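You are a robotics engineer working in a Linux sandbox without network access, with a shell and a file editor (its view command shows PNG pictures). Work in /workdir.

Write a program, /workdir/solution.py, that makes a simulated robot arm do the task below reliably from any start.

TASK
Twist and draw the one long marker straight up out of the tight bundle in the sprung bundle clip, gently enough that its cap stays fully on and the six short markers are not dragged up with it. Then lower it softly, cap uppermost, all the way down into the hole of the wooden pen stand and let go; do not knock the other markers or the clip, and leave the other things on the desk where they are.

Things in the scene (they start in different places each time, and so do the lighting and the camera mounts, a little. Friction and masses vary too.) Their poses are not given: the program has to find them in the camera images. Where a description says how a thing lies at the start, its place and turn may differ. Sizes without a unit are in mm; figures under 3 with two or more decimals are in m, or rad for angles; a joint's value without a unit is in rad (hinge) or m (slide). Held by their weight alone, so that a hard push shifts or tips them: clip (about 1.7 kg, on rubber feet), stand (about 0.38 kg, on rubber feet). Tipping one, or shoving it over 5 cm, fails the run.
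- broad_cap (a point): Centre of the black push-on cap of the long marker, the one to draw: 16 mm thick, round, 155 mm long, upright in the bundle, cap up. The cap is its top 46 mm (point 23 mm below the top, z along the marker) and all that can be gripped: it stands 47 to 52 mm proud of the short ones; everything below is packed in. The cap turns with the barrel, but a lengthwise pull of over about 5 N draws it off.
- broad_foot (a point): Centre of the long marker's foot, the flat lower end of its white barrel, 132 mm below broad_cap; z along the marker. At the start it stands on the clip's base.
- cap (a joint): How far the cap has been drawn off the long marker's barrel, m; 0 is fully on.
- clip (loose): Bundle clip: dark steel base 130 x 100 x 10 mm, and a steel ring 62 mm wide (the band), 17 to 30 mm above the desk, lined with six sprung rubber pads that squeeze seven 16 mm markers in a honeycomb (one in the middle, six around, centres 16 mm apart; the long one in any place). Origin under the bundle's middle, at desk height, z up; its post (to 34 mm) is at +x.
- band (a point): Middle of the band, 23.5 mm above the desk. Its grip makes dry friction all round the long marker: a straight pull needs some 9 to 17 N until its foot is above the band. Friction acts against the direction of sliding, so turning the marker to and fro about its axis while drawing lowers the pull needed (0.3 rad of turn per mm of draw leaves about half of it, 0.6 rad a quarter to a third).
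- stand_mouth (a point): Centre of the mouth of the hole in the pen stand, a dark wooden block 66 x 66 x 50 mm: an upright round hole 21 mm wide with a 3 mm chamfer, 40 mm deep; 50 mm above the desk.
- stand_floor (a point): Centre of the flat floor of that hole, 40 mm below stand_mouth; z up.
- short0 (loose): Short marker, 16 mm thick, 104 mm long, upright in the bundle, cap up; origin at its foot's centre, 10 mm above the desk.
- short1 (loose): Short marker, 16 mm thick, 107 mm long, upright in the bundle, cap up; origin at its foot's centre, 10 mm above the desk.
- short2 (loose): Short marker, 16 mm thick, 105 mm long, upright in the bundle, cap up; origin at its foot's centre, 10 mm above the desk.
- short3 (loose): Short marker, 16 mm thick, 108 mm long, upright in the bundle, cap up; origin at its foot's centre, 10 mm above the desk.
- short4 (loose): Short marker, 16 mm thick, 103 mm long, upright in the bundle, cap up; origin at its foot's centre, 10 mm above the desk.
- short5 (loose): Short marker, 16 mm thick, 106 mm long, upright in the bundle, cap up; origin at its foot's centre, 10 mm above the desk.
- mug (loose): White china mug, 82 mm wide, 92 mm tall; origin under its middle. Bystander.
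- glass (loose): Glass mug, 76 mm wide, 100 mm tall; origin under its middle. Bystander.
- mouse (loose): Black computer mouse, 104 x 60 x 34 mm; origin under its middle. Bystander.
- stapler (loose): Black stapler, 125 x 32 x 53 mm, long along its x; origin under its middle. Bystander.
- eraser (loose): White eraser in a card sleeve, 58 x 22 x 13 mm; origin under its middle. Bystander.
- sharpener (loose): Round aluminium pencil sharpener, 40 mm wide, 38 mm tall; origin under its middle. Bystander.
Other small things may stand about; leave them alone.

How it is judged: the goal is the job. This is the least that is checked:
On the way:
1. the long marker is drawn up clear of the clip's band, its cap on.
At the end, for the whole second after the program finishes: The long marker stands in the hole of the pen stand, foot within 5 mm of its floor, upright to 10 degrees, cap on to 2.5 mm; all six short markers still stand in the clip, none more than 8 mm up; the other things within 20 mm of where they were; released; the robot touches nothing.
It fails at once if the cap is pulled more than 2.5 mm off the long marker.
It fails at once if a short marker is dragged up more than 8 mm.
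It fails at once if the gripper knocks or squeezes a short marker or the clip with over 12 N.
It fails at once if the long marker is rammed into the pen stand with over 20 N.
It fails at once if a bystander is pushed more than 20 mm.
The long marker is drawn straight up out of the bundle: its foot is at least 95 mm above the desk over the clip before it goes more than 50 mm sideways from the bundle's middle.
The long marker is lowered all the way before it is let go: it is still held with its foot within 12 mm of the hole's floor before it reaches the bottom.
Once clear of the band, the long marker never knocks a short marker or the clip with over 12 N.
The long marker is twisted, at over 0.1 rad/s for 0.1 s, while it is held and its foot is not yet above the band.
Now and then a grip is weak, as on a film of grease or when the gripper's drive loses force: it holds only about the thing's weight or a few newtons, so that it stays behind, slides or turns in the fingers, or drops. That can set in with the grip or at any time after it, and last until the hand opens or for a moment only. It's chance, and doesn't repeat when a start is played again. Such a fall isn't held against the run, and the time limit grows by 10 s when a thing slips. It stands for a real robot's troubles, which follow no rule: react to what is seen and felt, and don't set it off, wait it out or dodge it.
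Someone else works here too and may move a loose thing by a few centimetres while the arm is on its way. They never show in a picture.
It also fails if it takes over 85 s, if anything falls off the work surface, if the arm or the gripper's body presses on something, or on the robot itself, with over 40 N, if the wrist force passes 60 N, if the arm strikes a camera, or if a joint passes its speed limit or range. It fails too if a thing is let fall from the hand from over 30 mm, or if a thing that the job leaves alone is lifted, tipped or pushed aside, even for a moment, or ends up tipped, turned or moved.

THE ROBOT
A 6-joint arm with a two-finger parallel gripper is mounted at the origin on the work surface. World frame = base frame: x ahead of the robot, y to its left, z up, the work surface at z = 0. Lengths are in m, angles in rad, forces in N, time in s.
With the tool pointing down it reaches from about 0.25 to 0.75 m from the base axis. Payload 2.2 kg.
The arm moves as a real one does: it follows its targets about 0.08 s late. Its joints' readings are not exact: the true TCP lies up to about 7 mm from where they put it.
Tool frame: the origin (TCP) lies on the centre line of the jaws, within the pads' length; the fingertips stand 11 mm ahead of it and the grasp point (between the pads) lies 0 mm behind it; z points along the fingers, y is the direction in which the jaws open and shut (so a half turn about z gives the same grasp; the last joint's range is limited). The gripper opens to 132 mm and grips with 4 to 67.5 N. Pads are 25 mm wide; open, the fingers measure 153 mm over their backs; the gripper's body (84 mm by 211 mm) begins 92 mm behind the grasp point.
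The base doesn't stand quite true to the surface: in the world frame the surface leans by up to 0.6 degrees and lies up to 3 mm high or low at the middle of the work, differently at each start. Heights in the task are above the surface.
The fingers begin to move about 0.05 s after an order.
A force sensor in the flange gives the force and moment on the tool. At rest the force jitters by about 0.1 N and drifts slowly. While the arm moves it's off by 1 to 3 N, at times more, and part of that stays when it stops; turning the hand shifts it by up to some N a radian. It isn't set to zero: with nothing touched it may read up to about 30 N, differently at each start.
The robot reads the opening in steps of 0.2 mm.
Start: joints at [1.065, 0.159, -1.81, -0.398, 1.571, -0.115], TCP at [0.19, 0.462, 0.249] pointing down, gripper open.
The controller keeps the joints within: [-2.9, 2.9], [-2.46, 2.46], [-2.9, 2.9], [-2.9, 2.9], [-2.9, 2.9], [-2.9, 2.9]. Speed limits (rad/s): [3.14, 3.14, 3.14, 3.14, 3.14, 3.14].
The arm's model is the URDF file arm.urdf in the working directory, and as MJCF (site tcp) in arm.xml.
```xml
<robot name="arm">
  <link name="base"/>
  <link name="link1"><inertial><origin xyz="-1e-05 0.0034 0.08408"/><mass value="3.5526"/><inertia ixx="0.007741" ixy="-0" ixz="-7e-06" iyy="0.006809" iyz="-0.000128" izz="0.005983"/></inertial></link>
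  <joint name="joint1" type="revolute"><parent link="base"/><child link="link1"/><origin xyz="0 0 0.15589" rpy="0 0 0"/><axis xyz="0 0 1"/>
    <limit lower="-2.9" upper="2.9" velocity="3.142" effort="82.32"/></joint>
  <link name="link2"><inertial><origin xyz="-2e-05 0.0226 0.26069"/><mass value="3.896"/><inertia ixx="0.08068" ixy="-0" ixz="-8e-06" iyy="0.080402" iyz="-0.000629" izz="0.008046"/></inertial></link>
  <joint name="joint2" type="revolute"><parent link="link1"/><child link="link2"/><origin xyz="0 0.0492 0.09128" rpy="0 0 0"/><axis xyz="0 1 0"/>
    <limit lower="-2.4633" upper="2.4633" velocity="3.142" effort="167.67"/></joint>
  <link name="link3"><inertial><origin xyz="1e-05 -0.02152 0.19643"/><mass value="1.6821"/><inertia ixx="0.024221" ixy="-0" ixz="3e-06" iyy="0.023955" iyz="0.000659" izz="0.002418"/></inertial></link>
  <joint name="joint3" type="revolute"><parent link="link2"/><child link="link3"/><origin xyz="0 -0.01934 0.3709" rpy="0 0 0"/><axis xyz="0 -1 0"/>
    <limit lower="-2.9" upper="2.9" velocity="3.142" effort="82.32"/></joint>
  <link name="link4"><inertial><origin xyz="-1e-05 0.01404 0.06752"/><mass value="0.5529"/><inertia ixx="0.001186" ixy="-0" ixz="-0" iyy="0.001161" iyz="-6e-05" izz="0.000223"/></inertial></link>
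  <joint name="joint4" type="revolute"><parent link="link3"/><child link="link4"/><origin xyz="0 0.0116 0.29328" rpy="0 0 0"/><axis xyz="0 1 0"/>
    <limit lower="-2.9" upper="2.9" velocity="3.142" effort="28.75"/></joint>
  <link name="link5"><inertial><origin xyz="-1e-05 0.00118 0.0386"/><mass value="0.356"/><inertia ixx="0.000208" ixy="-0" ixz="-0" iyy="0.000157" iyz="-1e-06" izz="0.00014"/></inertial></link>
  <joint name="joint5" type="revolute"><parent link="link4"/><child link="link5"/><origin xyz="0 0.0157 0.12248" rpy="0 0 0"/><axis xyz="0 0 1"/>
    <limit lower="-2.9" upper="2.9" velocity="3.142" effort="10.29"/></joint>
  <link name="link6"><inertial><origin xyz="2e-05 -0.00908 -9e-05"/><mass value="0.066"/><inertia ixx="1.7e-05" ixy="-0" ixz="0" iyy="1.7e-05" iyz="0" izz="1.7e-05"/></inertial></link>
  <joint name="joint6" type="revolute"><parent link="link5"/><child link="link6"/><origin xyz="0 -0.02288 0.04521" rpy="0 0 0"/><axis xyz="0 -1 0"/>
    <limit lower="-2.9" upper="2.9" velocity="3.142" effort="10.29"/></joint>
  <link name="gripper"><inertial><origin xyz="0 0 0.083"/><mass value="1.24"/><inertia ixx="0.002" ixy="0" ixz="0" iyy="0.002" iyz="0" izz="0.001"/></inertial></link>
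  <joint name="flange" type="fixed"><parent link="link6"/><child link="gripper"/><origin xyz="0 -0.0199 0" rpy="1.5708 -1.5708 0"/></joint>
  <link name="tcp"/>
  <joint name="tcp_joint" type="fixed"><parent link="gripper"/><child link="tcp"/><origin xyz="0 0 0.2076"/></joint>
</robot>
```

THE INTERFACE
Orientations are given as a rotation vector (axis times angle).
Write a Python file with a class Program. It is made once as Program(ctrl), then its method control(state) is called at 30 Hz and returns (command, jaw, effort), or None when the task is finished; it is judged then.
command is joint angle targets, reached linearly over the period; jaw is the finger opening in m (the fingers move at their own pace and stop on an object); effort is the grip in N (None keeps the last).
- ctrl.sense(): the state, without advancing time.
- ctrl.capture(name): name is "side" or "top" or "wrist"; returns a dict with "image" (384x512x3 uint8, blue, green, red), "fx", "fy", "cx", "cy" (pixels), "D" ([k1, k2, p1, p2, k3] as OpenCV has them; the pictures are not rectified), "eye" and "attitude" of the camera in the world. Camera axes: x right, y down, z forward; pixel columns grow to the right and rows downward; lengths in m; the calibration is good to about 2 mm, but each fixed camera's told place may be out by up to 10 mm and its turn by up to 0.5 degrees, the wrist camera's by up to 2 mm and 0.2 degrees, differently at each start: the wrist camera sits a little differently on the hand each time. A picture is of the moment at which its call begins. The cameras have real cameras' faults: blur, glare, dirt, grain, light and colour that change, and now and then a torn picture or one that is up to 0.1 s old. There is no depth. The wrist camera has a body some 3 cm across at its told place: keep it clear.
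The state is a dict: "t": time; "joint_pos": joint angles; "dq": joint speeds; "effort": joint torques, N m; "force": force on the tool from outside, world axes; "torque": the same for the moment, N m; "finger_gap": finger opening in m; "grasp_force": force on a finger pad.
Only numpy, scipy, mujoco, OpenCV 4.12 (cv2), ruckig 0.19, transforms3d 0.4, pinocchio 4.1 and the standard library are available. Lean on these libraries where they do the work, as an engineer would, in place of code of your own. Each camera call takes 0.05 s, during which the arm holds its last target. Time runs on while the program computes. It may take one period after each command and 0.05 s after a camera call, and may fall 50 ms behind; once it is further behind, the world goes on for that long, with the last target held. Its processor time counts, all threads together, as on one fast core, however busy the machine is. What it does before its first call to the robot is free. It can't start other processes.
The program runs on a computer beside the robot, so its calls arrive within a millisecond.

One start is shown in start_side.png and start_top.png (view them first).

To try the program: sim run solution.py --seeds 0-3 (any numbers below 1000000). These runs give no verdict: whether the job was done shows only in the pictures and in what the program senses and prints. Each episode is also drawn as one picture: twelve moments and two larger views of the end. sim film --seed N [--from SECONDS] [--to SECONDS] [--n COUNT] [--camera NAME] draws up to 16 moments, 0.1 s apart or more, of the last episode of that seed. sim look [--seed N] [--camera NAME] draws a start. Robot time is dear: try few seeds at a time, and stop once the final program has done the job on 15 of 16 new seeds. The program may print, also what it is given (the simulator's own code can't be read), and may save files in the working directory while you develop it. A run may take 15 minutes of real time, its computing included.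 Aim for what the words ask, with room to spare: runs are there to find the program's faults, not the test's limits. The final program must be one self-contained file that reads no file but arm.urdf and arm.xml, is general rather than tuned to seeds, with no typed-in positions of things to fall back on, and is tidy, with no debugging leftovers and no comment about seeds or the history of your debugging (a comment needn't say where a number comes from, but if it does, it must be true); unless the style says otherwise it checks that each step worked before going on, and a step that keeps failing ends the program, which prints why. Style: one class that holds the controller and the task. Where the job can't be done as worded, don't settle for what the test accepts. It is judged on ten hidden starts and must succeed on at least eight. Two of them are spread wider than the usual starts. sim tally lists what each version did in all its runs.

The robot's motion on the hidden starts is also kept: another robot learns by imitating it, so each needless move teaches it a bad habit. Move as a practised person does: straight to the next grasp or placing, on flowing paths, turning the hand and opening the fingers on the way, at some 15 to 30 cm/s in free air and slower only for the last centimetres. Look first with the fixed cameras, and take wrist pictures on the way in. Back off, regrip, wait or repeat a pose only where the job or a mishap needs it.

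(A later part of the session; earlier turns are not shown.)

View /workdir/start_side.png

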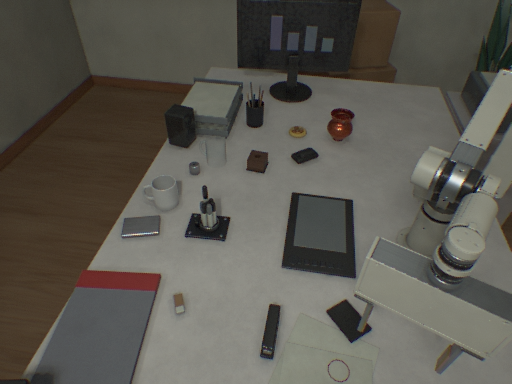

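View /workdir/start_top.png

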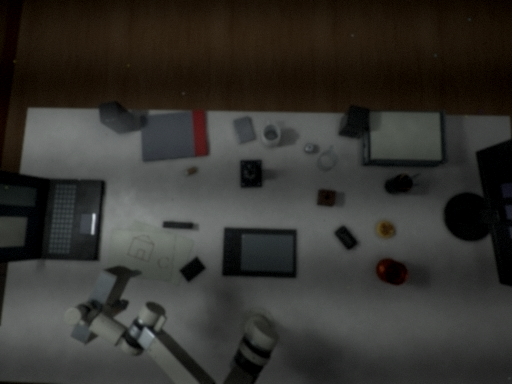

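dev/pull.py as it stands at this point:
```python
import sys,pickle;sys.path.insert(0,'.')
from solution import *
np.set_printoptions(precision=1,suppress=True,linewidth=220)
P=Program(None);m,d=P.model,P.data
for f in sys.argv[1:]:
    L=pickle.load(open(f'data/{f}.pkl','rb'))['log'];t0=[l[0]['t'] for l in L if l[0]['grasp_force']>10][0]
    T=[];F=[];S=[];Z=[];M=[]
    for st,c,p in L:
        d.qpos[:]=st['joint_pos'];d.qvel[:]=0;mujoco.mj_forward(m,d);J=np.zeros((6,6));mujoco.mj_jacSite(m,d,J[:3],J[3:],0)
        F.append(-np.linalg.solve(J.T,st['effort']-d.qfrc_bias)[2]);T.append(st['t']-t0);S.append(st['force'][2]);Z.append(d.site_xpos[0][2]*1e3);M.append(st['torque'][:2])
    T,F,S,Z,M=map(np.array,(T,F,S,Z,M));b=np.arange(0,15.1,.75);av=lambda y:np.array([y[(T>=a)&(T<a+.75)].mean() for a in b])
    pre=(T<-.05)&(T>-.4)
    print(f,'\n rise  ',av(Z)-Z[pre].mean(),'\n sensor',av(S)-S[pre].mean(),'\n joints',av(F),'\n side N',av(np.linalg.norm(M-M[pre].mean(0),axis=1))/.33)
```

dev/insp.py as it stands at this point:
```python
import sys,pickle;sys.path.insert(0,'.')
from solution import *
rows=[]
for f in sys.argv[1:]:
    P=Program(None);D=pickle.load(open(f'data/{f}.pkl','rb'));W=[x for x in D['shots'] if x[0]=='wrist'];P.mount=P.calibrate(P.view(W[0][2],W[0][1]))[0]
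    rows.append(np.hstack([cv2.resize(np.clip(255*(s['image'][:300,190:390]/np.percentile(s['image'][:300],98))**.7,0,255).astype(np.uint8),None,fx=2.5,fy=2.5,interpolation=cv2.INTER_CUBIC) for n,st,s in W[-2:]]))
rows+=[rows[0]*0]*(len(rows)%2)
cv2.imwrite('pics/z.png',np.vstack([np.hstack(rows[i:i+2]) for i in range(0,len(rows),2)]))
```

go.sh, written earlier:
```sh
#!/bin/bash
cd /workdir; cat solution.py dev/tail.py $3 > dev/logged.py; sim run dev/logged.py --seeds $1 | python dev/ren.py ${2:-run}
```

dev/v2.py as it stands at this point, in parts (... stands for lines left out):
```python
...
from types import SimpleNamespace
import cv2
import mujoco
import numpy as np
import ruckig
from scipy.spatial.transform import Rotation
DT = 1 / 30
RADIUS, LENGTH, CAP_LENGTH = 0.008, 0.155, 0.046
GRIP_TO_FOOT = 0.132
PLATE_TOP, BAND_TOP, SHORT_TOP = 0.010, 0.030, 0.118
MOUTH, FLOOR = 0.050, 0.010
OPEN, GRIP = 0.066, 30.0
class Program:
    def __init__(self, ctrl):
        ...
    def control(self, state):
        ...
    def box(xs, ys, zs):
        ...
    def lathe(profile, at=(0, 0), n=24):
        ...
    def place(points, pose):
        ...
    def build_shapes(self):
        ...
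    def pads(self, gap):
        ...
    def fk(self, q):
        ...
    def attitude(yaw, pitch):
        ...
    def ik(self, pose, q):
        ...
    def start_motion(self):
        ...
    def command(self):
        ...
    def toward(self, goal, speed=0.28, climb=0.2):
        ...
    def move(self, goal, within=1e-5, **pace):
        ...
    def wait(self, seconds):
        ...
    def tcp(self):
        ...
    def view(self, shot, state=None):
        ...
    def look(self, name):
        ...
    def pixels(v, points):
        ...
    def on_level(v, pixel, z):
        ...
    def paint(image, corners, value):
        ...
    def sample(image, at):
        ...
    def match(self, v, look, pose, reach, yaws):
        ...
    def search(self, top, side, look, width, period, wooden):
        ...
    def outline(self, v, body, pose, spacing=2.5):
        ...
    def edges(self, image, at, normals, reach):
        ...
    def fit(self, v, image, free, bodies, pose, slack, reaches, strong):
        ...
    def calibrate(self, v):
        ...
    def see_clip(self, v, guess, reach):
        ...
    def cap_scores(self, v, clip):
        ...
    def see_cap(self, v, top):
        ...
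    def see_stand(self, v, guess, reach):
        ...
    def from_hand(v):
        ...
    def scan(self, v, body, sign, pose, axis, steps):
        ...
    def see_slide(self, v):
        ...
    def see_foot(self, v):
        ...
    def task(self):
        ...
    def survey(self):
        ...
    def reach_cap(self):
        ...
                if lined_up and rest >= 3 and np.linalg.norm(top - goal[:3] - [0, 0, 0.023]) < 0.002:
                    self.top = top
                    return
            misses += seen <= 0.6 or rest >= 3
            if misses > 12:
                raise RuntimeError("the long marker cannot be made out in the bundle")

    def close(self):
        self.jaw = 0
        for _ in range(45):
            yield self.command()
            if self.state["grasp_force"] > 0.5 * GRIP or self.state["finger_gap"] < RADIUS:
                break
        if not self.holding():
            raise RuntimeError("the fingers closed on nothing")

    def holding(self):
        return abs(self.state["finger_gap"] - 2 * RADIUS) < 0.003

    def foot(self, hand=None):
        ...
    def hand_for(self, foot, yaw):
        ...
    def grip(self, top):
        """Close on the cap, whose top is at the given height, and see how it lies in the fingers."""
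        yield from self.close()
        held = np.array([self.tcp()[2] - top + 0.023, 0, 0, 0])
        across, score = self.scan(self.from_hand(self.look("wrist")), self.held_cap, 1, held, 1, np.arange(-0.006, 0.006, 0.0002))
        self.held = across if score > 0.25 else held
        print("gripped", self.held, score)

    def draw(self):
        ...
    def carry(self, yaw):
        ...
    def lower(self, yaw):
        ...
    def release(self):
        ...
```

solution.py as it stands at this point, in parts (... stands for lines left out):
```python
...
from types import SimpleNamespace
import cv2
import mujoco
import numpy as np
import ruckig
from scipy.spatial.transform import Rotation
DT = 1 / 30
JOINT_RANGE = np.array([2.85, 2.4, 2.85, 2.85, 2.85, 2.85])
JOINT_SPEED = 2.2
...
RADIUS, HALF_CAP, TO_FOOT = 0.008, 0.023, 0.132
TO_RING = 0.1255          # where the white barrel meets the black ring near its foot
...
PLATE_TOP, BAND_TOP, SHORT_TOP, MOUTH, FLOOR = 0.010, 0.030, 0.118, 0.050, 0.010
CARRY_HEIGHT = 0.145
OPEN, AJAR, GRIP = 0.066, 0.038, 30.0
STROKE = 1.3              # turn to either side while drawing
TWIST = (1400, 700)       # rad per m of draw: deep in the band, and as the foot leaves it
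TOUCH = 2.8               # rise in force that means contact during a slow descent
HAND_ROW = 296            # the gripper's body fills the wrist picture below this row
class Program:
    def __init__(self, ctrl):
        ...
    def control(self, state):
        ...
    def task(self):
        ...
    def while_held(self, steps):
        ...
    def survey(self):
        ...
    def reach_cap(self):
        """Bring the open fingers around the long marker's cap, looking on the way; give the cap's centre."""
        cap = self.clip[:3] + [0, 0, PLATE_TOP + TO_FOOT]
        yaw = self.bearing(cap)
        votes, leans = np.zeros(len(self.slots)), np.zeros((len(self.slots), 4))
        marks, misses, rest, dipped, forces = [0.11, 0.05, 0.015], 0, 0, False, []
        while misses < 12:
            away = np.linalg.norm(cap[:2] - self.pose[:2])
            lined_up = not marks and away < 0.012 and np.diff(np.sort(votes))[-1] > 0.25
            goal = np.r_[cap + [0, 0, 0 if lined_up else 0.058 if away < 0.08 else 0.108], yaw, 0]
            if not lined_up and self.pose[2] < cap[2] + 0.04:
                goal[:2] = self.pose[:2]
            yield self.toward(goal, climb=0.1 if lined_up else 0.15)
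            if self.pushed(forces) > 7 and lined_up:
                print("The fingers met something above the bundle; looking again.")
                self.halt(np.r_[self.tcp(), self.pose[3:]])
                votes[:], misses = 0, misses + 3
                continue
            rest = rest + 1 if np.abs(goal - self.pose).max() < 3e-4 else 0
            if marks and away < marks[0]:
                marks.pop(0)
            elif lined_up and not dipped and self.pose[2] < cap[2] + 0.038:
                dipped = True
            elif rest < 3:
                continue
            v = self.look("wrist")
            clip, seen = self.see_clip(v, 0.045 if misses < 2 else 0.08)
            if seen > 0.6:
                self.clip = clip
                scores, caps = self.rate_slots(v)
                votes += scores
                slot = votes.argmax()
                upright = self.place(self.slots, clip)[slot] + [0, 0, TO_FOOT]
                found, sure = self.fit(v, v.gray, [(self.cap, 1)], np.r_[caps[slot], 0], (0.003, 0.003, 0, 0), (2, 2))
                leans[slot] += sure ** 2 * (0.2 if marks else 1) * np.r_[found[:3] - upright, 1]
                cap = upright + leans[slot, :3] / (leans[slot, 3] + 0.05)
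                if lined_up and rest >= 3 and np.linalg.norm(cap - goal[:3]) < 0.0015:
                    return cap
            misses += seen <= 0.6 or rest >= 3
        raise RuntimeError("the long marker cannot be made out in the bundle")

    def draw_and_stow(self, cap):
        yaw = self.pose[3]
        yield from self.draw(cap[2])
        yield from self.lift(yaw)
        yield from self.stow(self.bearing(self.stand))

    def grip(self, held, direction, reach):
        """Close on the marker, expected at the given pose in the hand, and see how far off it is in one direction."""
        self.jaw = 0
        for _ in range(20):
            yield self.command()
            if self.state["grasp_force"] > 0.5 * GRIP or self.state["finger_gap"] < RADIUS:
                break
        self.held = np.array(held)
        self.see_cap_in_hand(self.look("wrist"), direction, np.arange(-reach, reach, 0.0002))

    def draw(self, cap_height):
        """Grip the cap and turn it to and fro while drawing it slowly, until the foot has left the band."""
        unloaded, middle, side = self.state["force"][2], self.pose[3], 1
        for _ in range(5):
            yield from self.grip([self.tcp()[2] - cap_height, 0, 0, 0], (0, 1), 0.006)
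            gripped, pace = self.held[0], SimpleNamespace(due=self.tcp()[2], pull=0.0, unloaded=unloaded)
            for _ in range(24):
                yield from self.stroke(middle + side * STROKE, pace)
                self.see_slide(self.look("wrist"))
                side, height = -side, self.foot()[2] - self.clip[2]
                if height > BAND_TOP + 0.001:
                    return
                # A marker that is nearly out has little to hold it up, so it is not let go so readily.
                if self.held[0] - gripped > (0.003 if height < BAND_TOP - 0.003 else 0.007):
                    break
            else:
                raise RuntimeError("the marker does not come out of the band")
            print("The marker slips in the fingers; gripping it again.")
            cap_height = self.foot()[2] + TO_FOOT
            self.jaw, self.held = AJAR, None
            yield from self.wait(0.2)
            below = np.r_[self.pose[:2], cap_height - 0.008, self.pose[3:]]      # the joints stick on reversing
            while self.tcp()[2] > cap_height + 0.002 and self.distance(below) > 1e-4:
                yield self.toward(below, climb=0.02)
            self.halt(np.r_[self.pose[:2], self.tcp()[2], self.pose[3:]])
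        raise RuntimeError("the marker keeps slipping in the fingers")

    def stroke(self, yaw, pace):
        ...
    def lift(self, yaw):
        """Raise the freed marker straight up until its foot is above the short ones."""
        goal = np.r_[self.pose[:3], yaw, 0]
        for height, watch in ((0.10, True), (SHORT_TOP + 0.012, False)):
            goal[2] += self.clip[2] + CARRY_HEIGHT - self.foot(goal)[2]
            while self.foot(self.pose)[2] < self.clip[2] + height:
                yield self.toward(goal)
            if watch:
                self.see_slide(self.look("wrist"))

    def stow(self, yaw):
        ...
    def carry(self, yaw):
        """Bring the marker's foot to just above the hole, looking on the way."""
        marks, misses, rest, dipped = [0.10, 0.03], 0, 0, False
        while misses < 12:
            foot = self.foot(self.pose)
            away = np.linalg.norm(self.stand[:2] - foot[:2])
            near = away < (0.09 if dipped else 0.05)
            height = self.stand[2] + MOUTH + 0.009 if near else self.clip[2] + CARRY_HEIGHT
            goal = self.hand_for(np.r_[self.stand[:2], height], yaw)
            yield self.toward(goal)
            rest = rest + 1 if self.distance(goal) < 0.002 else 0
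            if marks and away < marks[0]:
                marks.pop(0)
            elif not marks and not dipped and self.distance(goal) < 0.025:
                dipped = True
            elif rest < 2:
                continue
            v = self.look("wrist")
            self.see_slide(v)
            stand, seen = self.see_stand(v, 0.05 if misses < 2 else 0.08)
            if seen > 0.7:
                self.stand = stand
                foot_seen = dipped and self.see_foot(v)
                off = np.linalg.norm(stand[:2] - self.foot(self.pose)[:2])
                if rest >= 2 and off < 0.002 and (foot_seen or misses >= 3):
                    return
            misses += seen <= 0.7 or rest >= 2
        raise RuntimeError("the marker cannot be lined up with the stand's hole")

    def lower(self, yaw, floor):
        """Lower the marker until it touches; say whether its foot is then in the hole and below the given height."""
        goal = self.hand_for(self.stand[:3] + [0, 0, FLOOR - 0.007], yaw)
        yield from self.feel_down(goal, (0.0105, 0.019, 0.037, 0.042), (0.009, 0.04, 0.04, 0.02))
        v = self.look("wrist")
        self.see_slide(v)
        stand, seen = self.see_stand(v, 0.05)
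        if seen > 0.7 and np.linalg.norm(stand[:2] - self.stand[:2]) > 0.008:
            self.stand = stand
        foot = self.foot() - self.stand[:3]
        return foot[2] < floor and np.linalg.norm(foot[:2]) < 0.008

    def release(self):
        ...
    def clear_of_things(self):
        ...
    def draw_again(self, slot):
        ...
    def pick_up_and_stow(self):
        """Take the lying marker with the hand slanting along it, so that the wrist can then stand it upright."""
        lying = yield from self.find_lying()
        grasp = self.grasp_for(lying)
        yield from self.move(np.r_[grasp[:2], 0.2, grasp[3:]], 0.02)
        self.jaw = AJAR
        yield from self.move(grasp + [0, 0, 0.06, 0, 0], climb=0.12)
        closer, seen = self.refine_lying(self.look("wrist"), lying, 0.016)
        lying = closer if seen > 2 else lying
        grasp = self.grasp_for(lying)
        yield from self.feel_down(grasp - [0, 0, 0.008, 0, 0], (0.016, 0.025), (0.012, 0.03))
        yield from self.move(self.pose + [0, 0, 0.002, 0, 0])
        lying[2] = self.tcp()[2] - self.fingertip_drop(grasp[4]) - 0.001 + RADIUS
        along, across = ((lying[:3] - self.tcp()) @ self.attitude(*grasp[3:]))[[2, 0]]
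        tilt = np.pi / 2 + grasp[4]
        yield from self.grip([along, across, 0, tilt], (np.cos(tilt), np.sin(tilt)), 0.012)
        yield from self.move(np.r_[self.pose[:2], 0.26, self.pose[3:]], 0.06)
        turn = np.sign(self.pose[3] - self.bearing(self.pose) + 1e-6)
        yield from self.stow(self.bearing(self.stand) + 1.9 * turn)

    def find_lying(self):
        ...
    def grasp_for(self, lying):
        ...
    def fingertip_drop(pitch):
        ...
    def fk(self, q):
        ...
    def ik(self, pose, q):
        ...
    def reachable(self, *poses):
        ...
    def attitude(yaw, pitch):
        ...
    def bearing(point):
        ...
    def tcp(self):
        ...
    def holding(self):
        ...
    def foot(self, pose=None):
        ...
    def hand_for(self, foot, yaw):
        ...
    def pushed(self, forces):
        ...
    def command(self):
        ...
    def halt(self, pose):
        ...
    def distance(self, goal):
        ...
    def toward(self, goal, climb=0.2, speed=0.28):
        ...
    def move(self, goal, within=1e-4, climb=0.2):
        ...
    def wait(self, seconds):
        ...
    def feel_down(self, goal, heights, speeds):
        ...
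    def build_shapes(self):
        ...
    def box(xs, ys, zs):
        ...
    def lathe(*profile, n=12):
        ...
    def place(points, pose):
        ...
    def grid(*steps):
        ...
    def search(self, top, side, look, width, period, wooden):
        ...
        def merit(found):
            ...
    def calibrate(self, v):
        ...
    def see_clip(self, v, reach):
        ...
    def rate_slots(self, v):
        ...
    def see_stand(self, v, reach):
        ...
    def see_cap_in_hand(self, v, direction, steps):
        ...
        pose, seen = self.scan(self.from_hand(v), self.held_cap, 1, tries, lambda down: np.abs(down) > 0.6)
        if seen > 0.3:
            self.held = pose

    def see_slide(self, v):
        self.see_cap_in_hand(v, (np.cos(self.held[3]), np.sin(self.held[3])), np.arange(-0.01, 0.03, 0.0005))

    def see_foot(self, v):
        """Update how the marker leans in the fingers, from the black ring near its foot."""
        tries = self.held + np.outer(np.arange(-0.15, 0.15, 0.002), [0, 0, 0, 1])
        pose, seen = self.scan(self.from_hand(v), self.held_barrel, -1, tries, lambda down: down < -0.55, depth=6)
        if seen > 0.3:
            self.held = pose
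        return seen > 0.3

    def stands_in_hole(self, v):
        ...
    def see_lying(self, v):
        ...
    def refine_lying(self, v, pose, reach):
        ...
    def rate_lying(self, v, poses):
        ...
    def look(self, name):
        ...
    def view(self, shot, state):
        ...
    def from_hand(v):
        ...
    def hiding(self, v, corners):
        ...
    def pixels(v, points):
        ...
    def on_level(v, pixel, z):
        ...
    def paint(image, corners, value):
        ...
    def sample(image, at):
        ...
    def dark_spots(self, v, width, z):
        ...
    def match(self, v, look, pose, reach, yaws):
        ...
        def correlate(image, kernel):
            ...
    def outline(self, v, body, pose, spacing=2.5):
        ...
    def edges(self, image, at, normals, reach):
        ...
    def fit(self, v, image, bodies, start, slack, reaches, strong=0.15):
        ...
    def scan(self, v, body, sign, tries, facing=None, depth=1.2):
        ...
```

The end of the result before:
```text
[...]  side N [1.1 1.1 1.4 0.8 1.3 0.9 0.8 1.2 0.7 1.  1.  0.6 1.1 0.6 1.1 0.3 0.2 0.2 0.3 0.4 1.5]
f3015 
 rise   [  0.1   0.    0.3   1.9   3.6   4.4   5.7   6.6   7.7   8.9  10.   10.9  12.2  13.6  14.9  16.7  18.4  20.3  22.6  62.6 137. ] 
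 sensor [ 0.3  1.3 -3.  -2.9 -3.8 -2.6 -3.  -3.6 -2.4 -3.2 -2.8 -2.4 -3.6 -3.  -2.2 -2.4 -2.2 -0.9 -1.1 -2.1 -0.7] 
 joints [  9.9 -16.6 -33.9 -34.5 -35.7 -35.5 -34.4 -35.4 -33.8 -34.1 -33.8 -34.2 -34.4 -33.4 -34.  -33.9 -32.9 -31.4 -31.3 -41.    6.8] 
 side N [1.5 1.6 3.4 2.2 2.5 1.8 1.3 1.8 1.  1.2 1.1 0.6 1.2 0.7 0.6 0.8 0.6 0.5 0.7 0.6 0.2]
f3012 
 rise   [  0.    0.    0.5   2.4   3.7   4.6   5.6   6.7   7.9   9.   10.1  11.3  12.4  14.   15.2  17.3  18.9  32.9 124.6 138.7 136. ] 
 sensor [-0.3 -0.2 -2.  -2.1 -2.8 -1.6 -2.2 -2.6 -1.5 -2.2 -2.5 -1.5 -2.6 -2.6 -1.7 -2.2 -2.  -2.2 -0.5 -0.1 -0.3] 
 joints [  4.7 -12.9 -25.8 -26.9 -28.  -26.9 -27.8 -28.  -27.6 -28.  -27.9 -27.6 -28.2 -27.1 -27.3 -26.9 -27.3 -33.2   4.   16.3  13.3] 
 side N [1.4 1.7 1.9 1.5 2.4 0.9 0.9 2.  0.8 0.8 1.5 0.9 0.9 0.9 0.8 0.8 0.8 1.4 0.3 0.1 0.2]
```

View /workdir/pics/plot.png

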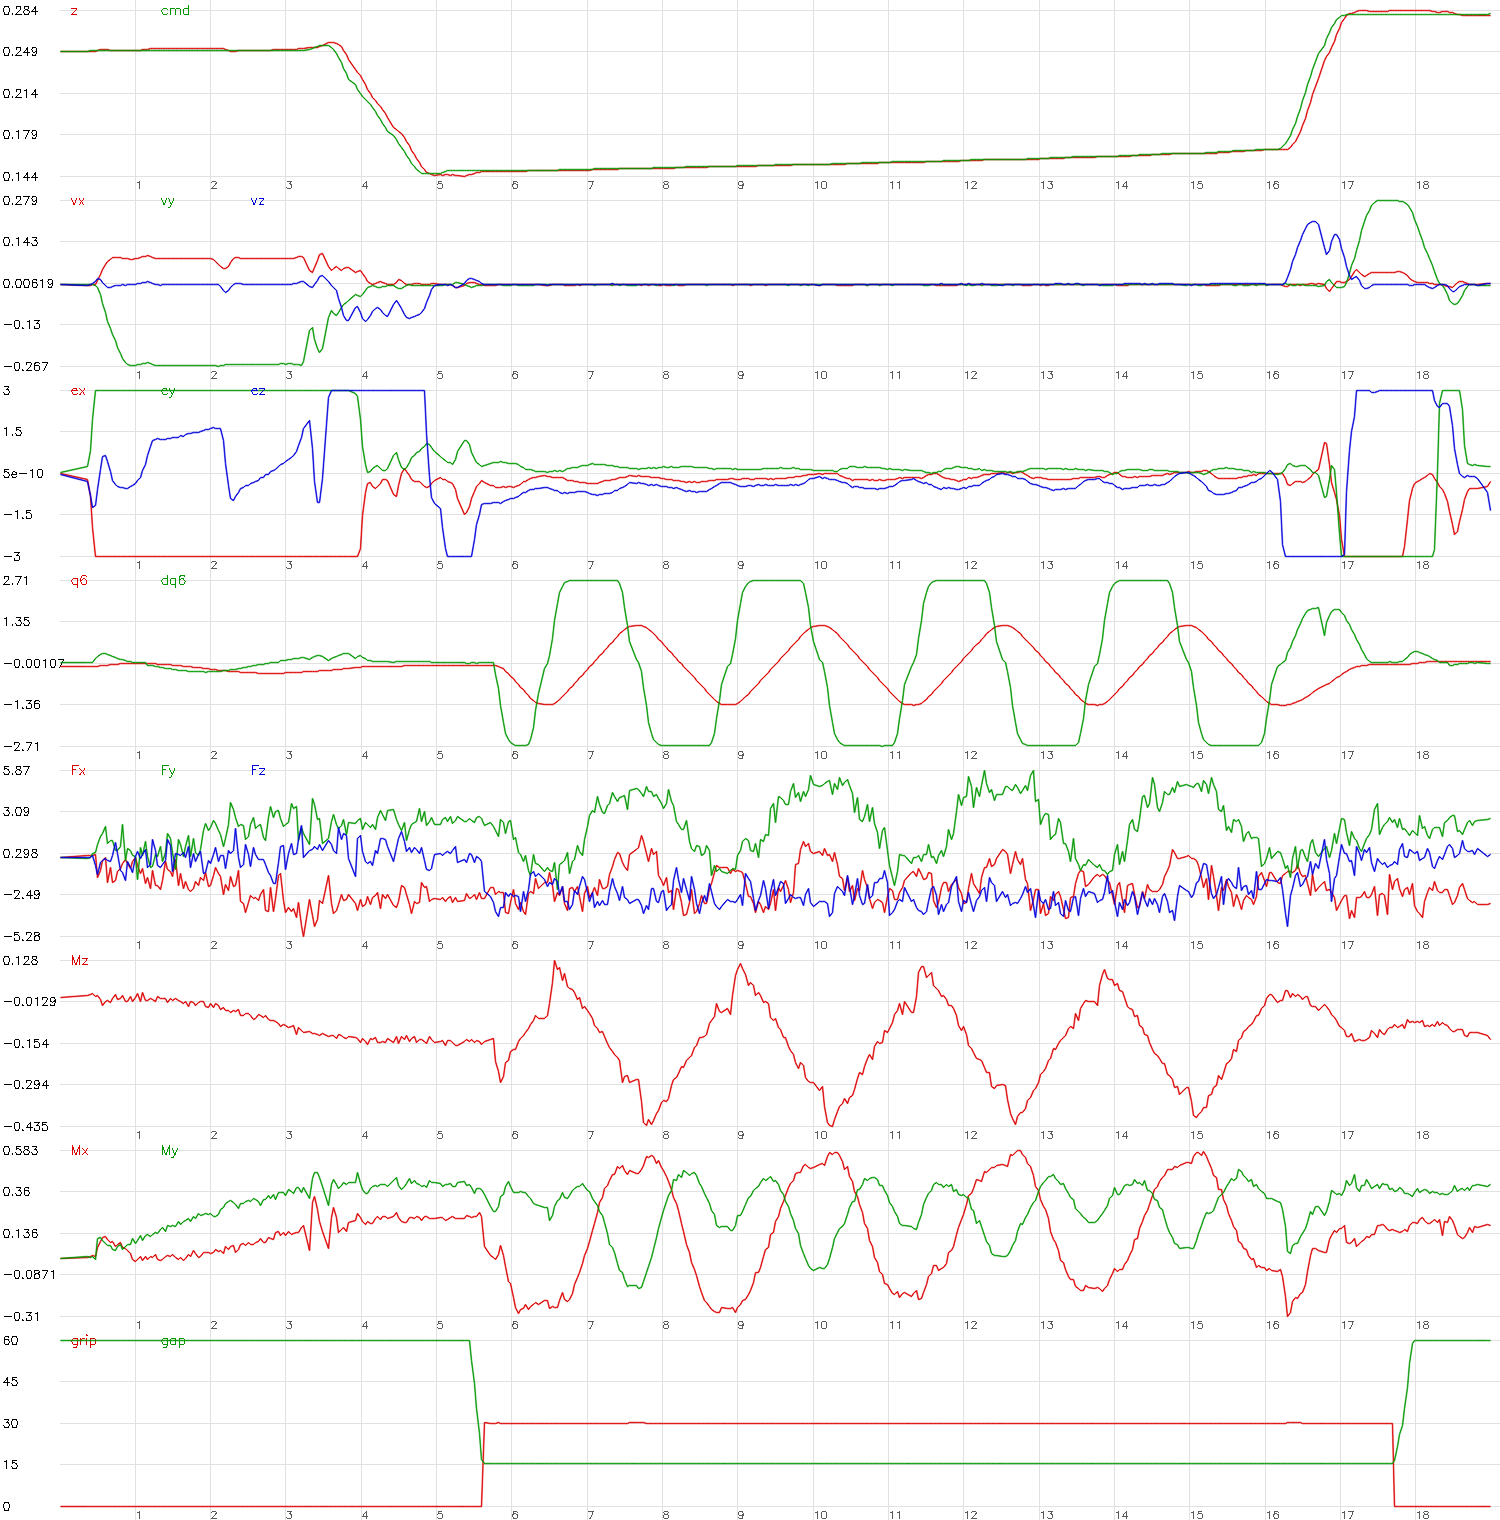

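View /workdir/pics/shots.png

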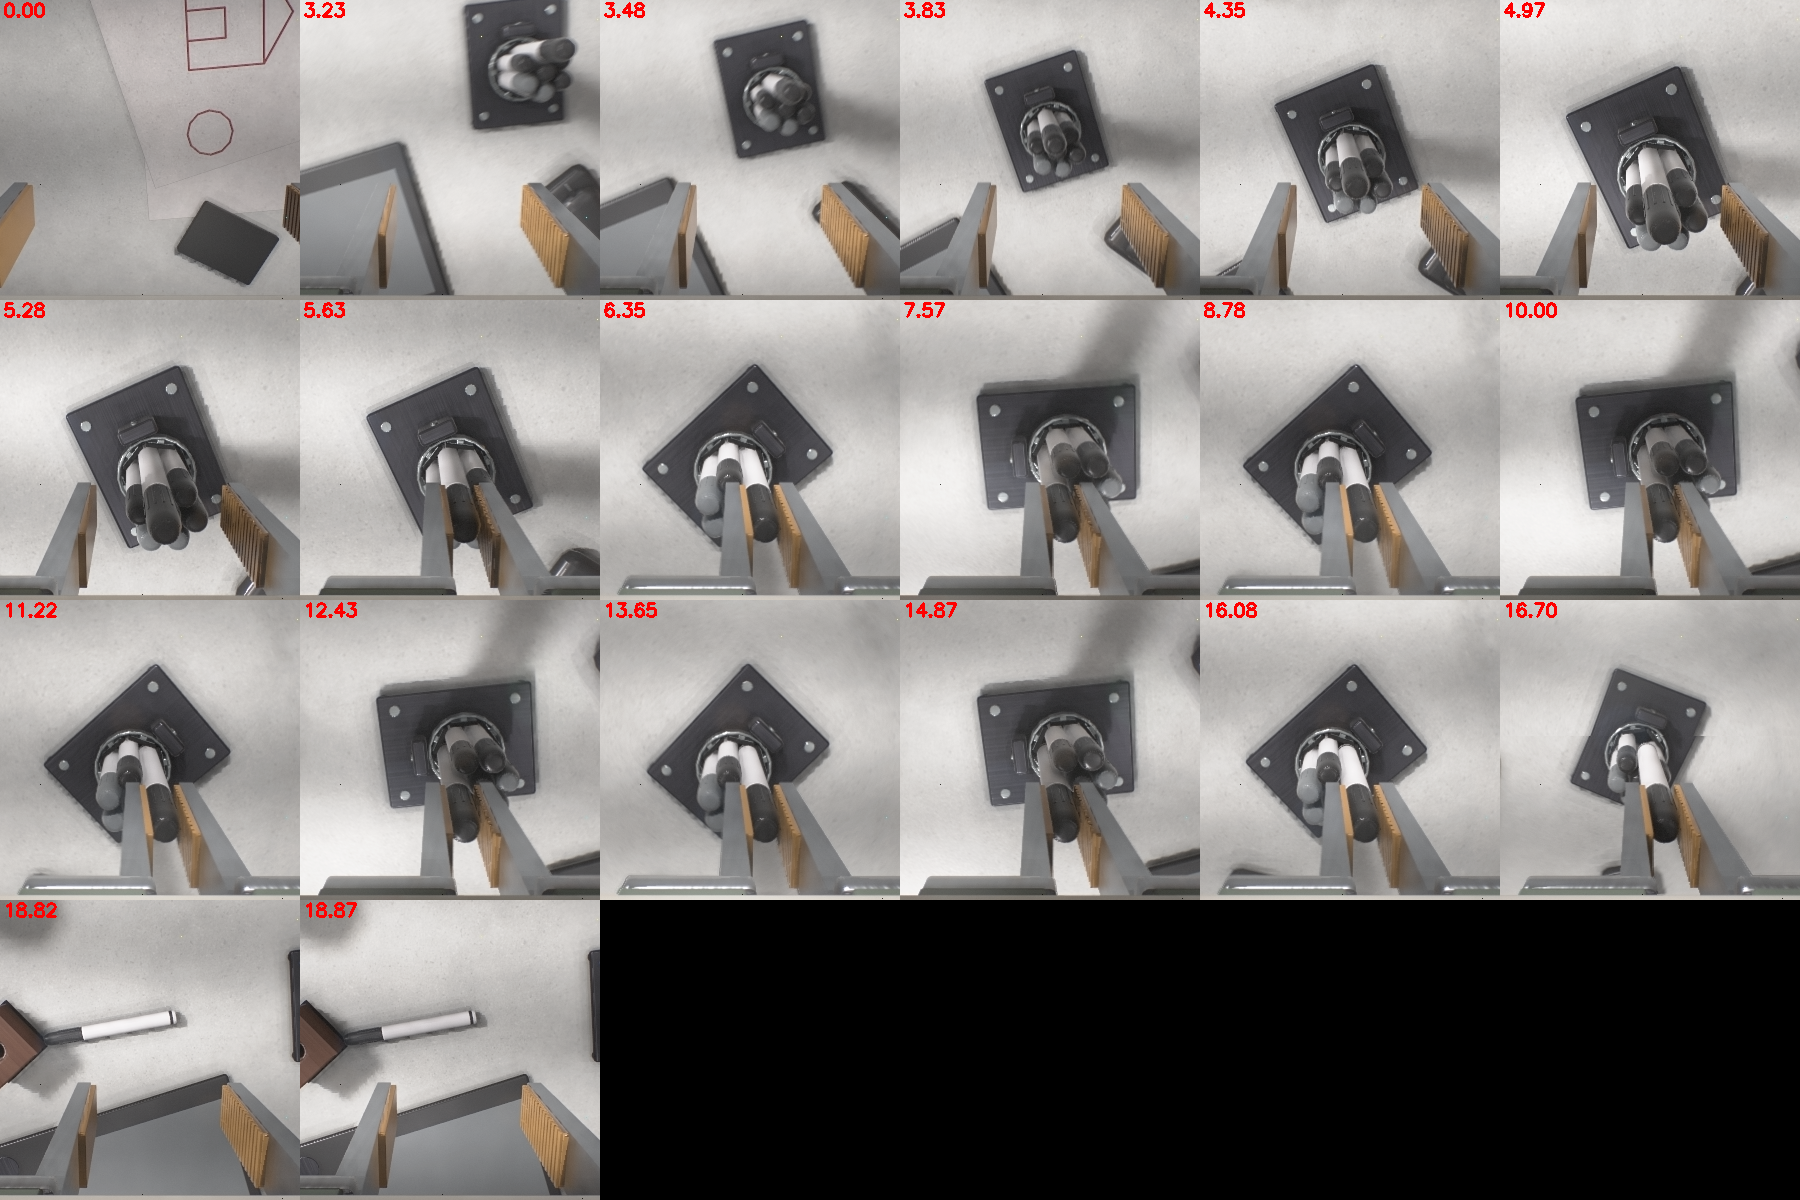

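```bash
cd /workdir; python - <<'E'
s=open('solution.py').read()
def rep(a,b):
    global s
    assert s.count(a)==1,(a,s.count(a)); s=s.replace(a,b)
rep('''        yaw = self.bearing(cap)
        votes''','''        yaw, travel, level = self.bearing(cap), max(self.pose[2], cap[2] + 0.08), cap[2]
        votes''')
rep('''            goal = np.r_[cap + [0, 0, 0 if lined_up else 0.058 if away < 0.08 else 0.108], yaw, 0]
''','''            goal = np.r_[cap[:2], level if lined_up else level + 0.058 if away < 0.08 else travel, yaw, 0]
''')
rep('''                if lined_up and rest >= 3 and np.linalg.norm(cap - goal[:3]) < 0.0015:
                    return cap
''','''                if rest < 3 or abs(cap[2] - level) > 0.004:
                    level = cap[2]
                elif lined_up and np.linalg.norm(cap[:2] - goal[:2]) < 0.0015:
                    return cap
''')
a=s.index("    def grip(self");b=s.index("    def draw(self")
s=s[:a]+'''    def close(self):
        self.jaw = 0
        for _ in range(20):
            yield self.command()
            if self.state["grasp_force"] > 0.5 * GRIP or self.state["finger_gap"] < RADIUS:
                break

'''+s[b:]
rep('''            yield from self.grip([self.tcp()[2] - cap_height, 0, 0, 0], (0, 1), 0.006)
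''','''            yield from self.close()
            self.held = np.array([self.tcp()[2] - cap_height, 0, 0, 0])
            self.see_cap_in_hand(self.look("wrist"), (0, 1), np.arange(-0.006, 0.006, 0.0002))
''')
rep('''        lying[2] = self.tcp()[2] - self.fingertip_drop(grasp[4]) - 0.001 + RADIUS
''','''        lying[2] = touched - self.fingertip_drop(grasp[4]) + RADIUS
''')
rep('''        yield from self.move(self.pose + [0, 0, 0.002, 0, 0])
''','''        touched = self.tcp()[2]
        yield from self.move(self.pose + [0, 0, 0.002, 0, 0])
        yield from self.close()
''')
rep('''        tilt = np.pi / 2 + grasp[4]
        yield from self.grip([along, across, 0, tilt], (np.cos(tilt), np.sin(tilt)), 0.012)
''','''        self.held = np.array([along, across, 0, np.pi / 2 + grasp[4]])
        self.see_slide(self.look("wrist"))
''')
rep('''        for height, watch in ((0.10, True), (SHORT_TOP + 0.012, False)):
            goal[2] += self.clip[2] + CARRY_HEIGHT - self.foot(goal)[2]
            while self.foot(self.pose)[2] < self.clip[2] + height:
                yield self.toward(goal)
            if watch:
                self.see_slide(self.look("wrist"))
''','''        clear = self.clip[2] + SHORT_TOP + 0.014
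        while self.foot(self.pose)[2] < clear:
            goal[2] += self.clip[2] + CARRY_HEIGHT - self.foot(goal)[2]
            while self.foot(self.pose)[2] < clear + 0.002:
                yield self.toward(goal)
            self.see_slide(self.look("wrist"))
''')
rep("foot_seen = dipped and self.see_foot(v)","foot_seen = dipped and (self.see_foot(v, 0.04) or rest >= 2 and self.see_foot(v, 0.2))")
rep("def see_foot(self, v):","def see_foot(self, v, reach):");rep("np.arange(-0.15, 0.15, 0.002)","np.arange(-reach, reach, 0.002)")
rep("[0, 0, FLOOR - 0.007], yaw)","[0, 0, FLOOR - 0.009], yaw)");rep("(0.0105, 0.019, 0.037, 0.042)","(0.0125, 0.021, 0.039, 0.044)")
open('solution.py','w').write(s)
E
dev/go.sh 20-23 run dev/inspect_tail.py | grep -v '  slide'; python dev/pull.py run02{0,1,2,3} | grep -v joints; python dev/insp.py run02{0,1,2,3}
```

View /workdir/pics/z.png

```text
seed 20: ran (29.17 s, 0.28 s of it while the program computed)
  peaks (forces smoothed over 0.04 s; joint_speed as a share of its limit): {'wrist_N': 6.33, 'joint_speed': 0.86}; upsets: ['stand was moved 26 mm at 1.8 s']
  printed:
    0.00 search [ 0.6686 -0.2551  0.      0.    ] 0.90 [-0.0004 -0.0012  0.0006]
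    0.00 search [0.5028 0.2226 0.     0.5527] 1.05 [-0.0004 -0.0012  0.0006]
    3.42 clip [ 0.6625 -0.249   0.0072  0.0217] 0.72
    3.42   slot 4 0.21
    3.64 clip [ 0.6621 -0.2471  0.0067  0.0187] 0.98
    3.64   slot 4 0.06
    3.86 clip [ 0.6618 -0.2476  0.0066  0.0197] 0.82
    3.86   slot 4 0.18
    4.31 clip [ 0.6619 -0.2471  0.0082  0.0264] 0.93
    4.31   slot 4 0.22
    4.89 clip [ 0.662  -0.2472  0.0075  0.0231] 0.99
    4.89   slot 4 0.65
    5.24 scan 60 [-0.0006 -0.      0.      0.    ] 0.80
    21.88 stand [ 0.4815  0.2394 -0.0003  0.5805] 0.48
    22.23 stand [ 0.4793  0.2432 -0.      0.5774] 0.79
    22.71 stand [0.4799 0.2428 0.0002 0.5758] 0.82
    22.71 scan 40 [-0.0001 -0.      0.      0.014 ] 0.78
    23.02 stand [ 0.4796  0.2431 -0.0013  0.5837] 0.81
    23.02 scan 40 [-0.0001 -0.      0.      0.014 ] 0.84
    25.11 DOWN [0.0008 0.0002 0.0136] above goal 0.0126
    25.11 stand [ 0.4801  0.2432 -0.0003  0.5803] 0.79
    The marker stands in the pen stand.
    Stopped: the place is out of the arm's reach.
    TAG 3913426
seed 21: ran (27.22 s, 0.26 s of it while the program computed)
  peaks (forces smoothed over 0.04 s; joint_speed as a share of its limit): {'wrist_N': 6.29, 'joint_speed': 0.86}
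  printed:
    0.00 search [0.4899 0.254  0.     2.6489] 0.89 [-0.0009 -0.0015 -0.0001]
    0.00 search [ 0.641  -0.0707  0.      1.1381] 1.14 [-0.0009 -0.0015 -0.0001]
    1.61 clip [0.4941 0.2418 0.0017 2.6435] 0.95
    1.61   slot 10 0.88
    1.96 clip [0.4932 0.2422 0.0047 2.6384] 0.92
    1.96   slot 10 0.50
    2.21 clip [0.4933 0.2424 0.0051 2.6413] 0.95
    2.21   slot 10 0.31
    2.66 clip [0.493  0.2429 0.0044 2.6441] 0.90
    2.66   slot 10 0.35
    3.24 clip [0.4929 0.2429 0.0041 2.6449] 0.90
    3.24   slot 10 0.50
    3.59 scan 60 [-0.0003 -0.0002  0.      0.    ] 0.80
    19.66 stand [ 0.6407 -0.0849 -0.0007  1.0931] 0.95
    20.04 stand [ 0.6402 -0.0836 -0.001   1.0989] 0.98
    20.52 stand [ 0.6396 -0.082   0.0012  1.1029] 0.98
    20.52 scan 40 [ 0.0002 -0.0002  0.     -0.002 ] 0.68
    20.81 stand [ 0.6396 -0.0819  0.0019  1.1024] 0.99
    20.81 scan 40 [ 0.0002 -0.0002  0.     -0.002 ] 0.80
    23.09 DOWN [ 0.0009 -0.0004  0.0122] above goal 0.0112
    23.09 stand [ 0.6397 -0.0818  0.0026  1.1036] 0.96
    The marker stands in the pen stand.
    Stopped: the place is out of the arm's reach.
    TAG 4056808
seed 22: ran (28.79 s, 0.26 s of it while the program computed)
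  peaks (forces smoothed over 0.04 s; joint_speed as a share of its limit): {'wrist_N': 7.04, 'joint_speed': 0.87}
  printed:
    0.00 search [ 0.5354 -0.1998  0.      0.2   ] 0.93 [ 0.0003 -0.0017 -0.0005]
    0.00 search [0.4938 0.1839 0.     0.3927] 1.11 [ 0.0003 -0.0017 -0.0005]
    3.01 clip [ 0.5386 -0.2052  0.0019  0.1761] 0.76
    3.01   slot 6 0.55
    3.36 clip [ 0.5385 -0.2044  0.004   0.1738] 0.77
    3.36   slot 6 0.20
    3.64 clip [ 0.5381 -0.2035  0.0032  0.1796] 0.93
    3.64   slot 6 0.15
    4.06 clip [ 0.5375 -0.2035  0.0024  0.183 ] 0.97
    4.06   slot 6 0.17
    4.67 clip [ 0.5375 -0.2034  0.0021  0.182 ] 0.98
    4.67   slot 6 0.24
    5.03 scan 60 [-0.0002  0.0008  0.      0.    ] 0.49
    21.36 stand [ 0.4969  0.1818 -0.0015  0.4065] 0.95
    21.68 stand [ 0.4972  0.1819 -0.0021  0.4078] 1.00
    22.12 stand [ 0.4974  0.1814 -0.001   0.401 ] 0.97
    22.12 scan 40 [ 0.0003  0.0008  0.     -0.002 ] 0.56
    22.41 stand [ 0.4973  0.1814 -0.0008  0.4018] 0.97
    22.41 scan 40 [-0.0002  0.0008  0.      0.    ] 0.69
    24.73 DOWN [0.0008 0.0002 0.0117] above goal 0.0107
    24.73 stand [ 0.4974  0.1815 -0.0002  0.4036] 0.98
    The marker stands in the pen stand.
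    Stopped: the place is out of the arm's reach.
    TAG 4074763
seed 23: ran (27.6 s, 0.3 s of it while the program computed)
  peaks (forces smoothed over 0.04 s; joint_speed as a share of its limit): {'wrist_N': 6.58, 'joint_speed': 0.86}; upsets: ['stand was moved 27 mm at 3.8 s']
  printed:
    0.00 search [0.6839 0.1207 0.     2.6489] 0.90 [ 0.0004 -0.0014  0.0009]
    0.00 search [ 0.5226 -0.0853  0.      1.3181] 1.13 [ 0.0004 -0.0014  0.0009]
    2.48 clip [0.6865 0.1206 0.0108 2.6683] 0.75
    2.48   slot 8 0.19
    2.70 clip [0.6865 0.1206 0.0089 2.666 ] 0.80
    2.70   slot 8 0.10
    2.98 clip [0.6861 0.1208 0.0069 2.6702] 0.96
    2.98   slot 8 0.14
    3.43 clip [0.686  0.1211 0.0062 2.6724] 0.98
    3.43   slot 8 0.31
    4.02 clip [0.6862 0.1212 0.0062 2.6726] 0.97
    4.02   slot 8 0.44
    4.37 scan 60 [-0.0009 -0.      0.      0.    ] 0.85
    20.17 stand [ 0.5389 -0.0655 -0.0013  1.2198] 0.92
    20.38 stand [ 0.5391 -0.0649 -0.0003  1.2221] 0.96
    20.87 stand [ 0.5398 -0.0633  0.0035  1.2285] 0.98
    20.87 scan 40 [ 0.0001 -0.      0.      0.01  ] 0.67
    21.32 stand [ 0.5399 -0.0631  0.0045  1.2271] 0.98
    21.32 scan 40 [-0.0009 -0.      0.      0.014 ] 0.88
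    23.53 DOWN [ 0.0009 -0.0002  0.0115] above goal 0.0106
    23.53 stand [ 0.5402 -0.0631  0.0052  1.2276] 0.97
    The marker stands in the pen stand.
    Stopped: the place is out of the arm's reach.
    TAG 3876724
seed 20 drawn, picture: /workdir/pics/film_58_20.png
seed 21 drawn, picture: /workdir/pics/film_58_21.png
seed 22 drawn, picture: /workdir/pics/film_58_22.png
seed 23 drawn, picture: /workdir/pics/film_58_23.png
4 run
run020 
 rise   [  0.    0.    0.4   2.2   3.5   4.5   5.5   6.5   7.9   8.9  10.   11.1  12.3  13.7  14.9  16.8  18.4  20.4  22.8  62.5 136.7] 
 sensor [ 0.2 -0.1 -2.3 -2.9 -3.4 -1.9 -2.9 -3.2 -2.2 -3.2 -2.8 -3.  -2.8 -2.6 -2.7 -2.3 -1.6 -0.9 -1.2 -1.2 -0.9] 
 side N [1.1 1.3 1.9 1.6 2.2 0.8 0.9 1.6 0.7 0.6 1.2 0.7 0.6 0.8 0.7 0.5 0.6 0.8 0.5 0.2 0.2]
run021 
 rise   [  0.   -0.    0.4   2.1   3.2   4.3   5.2   6.3   7.5   8.6   9.8  10.8  12.1  13.4  14.6  16.3  18.1  19.9  22.3  62.3 138.9] 
 sensor [ 0.5  1.4 -2.4 -3.3 -4.1 -1.5 -3.6 -3.  -2.8 -2.8 -2.9 -2.6 -2.5 -2.6 -2.7 -2.2 -2.4 -0.9 -1.2 -1.4 -0.6] 
 side N [0.4 0.6 2.1 1.6 1.5 0.6 0.7 0.6 0.3 0.4 0.3 0.2 0.6 0.3 0.4 0.8 0.5 0.6 0.7 0.4 0.1]
run022 
 rise   [  0.1   0.    0.3   1.9   3.4   4.3   5.2   6.3   7.5   8.6   9.7  10.8  12.   13.4  14.7  16.6  18.4  20.5  22.6  67.2 136.8] 
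 sensor [ 0.9  1.7 -1.9 -3.5 -4.2 -2.  -2.9 -4.  -3.3 -3.4 -3.2 -2.9 -3.4 -3.4 -2.8 -2.9 -2.3 -1.2 -0.8 -1.5 -0.8] 
 side N [1.3 1.7 3.7 3.1 4.6 2.4 2.2 3.8 1.8 2.3 2.5 1.5 2.5 1.6 1.7 2.4 1.2 2.  1.5 2.  0.4]
run023 
 rise   [  0.1   0.1   0.2   1.9   3.4   4.5   5.1   6.3   7.6   8.5   9.9  10.8  11.9  13.5  14.7  16.3  18.   19.9  22.1  61.9 136.7] 
 sensor [ 1.1  0.6  0.2 -3.2 -4.2 -1.9 -2.6 -3.9 -2.9 -2.5 -3.3 -2.  -3.1 -3.4 -2.  -3.  -2.7 -0.4 -1.8 -1.2 -1. ] 
 side N [0.8 0.9 2.2 2.1 2.8 0.8 0.9 2.1 0.7 0.6 1.8 1.1 0.3 1.3 1.2 0.3 1.1 0.9 0.6 0.3 0.2]
Traceback (most recent call last):
  File "/workdir/dev/insp.py", line 5, in <module>
    P=Program(None);D=pickle.load(open(f'data/{f}.pkl','rb'));W=[x for x in D['shots'] if x[0]=='wrist'];P.mount=P.calibrate(P.view(W[0][2],W[0][1]))[0]
                                                                                                                 ~~~~~~~~~~~~~~~~~~~~~~~~~~~~~~~~~~~~^^^
TypeError: 'NoneType' object is not subscriptable
```

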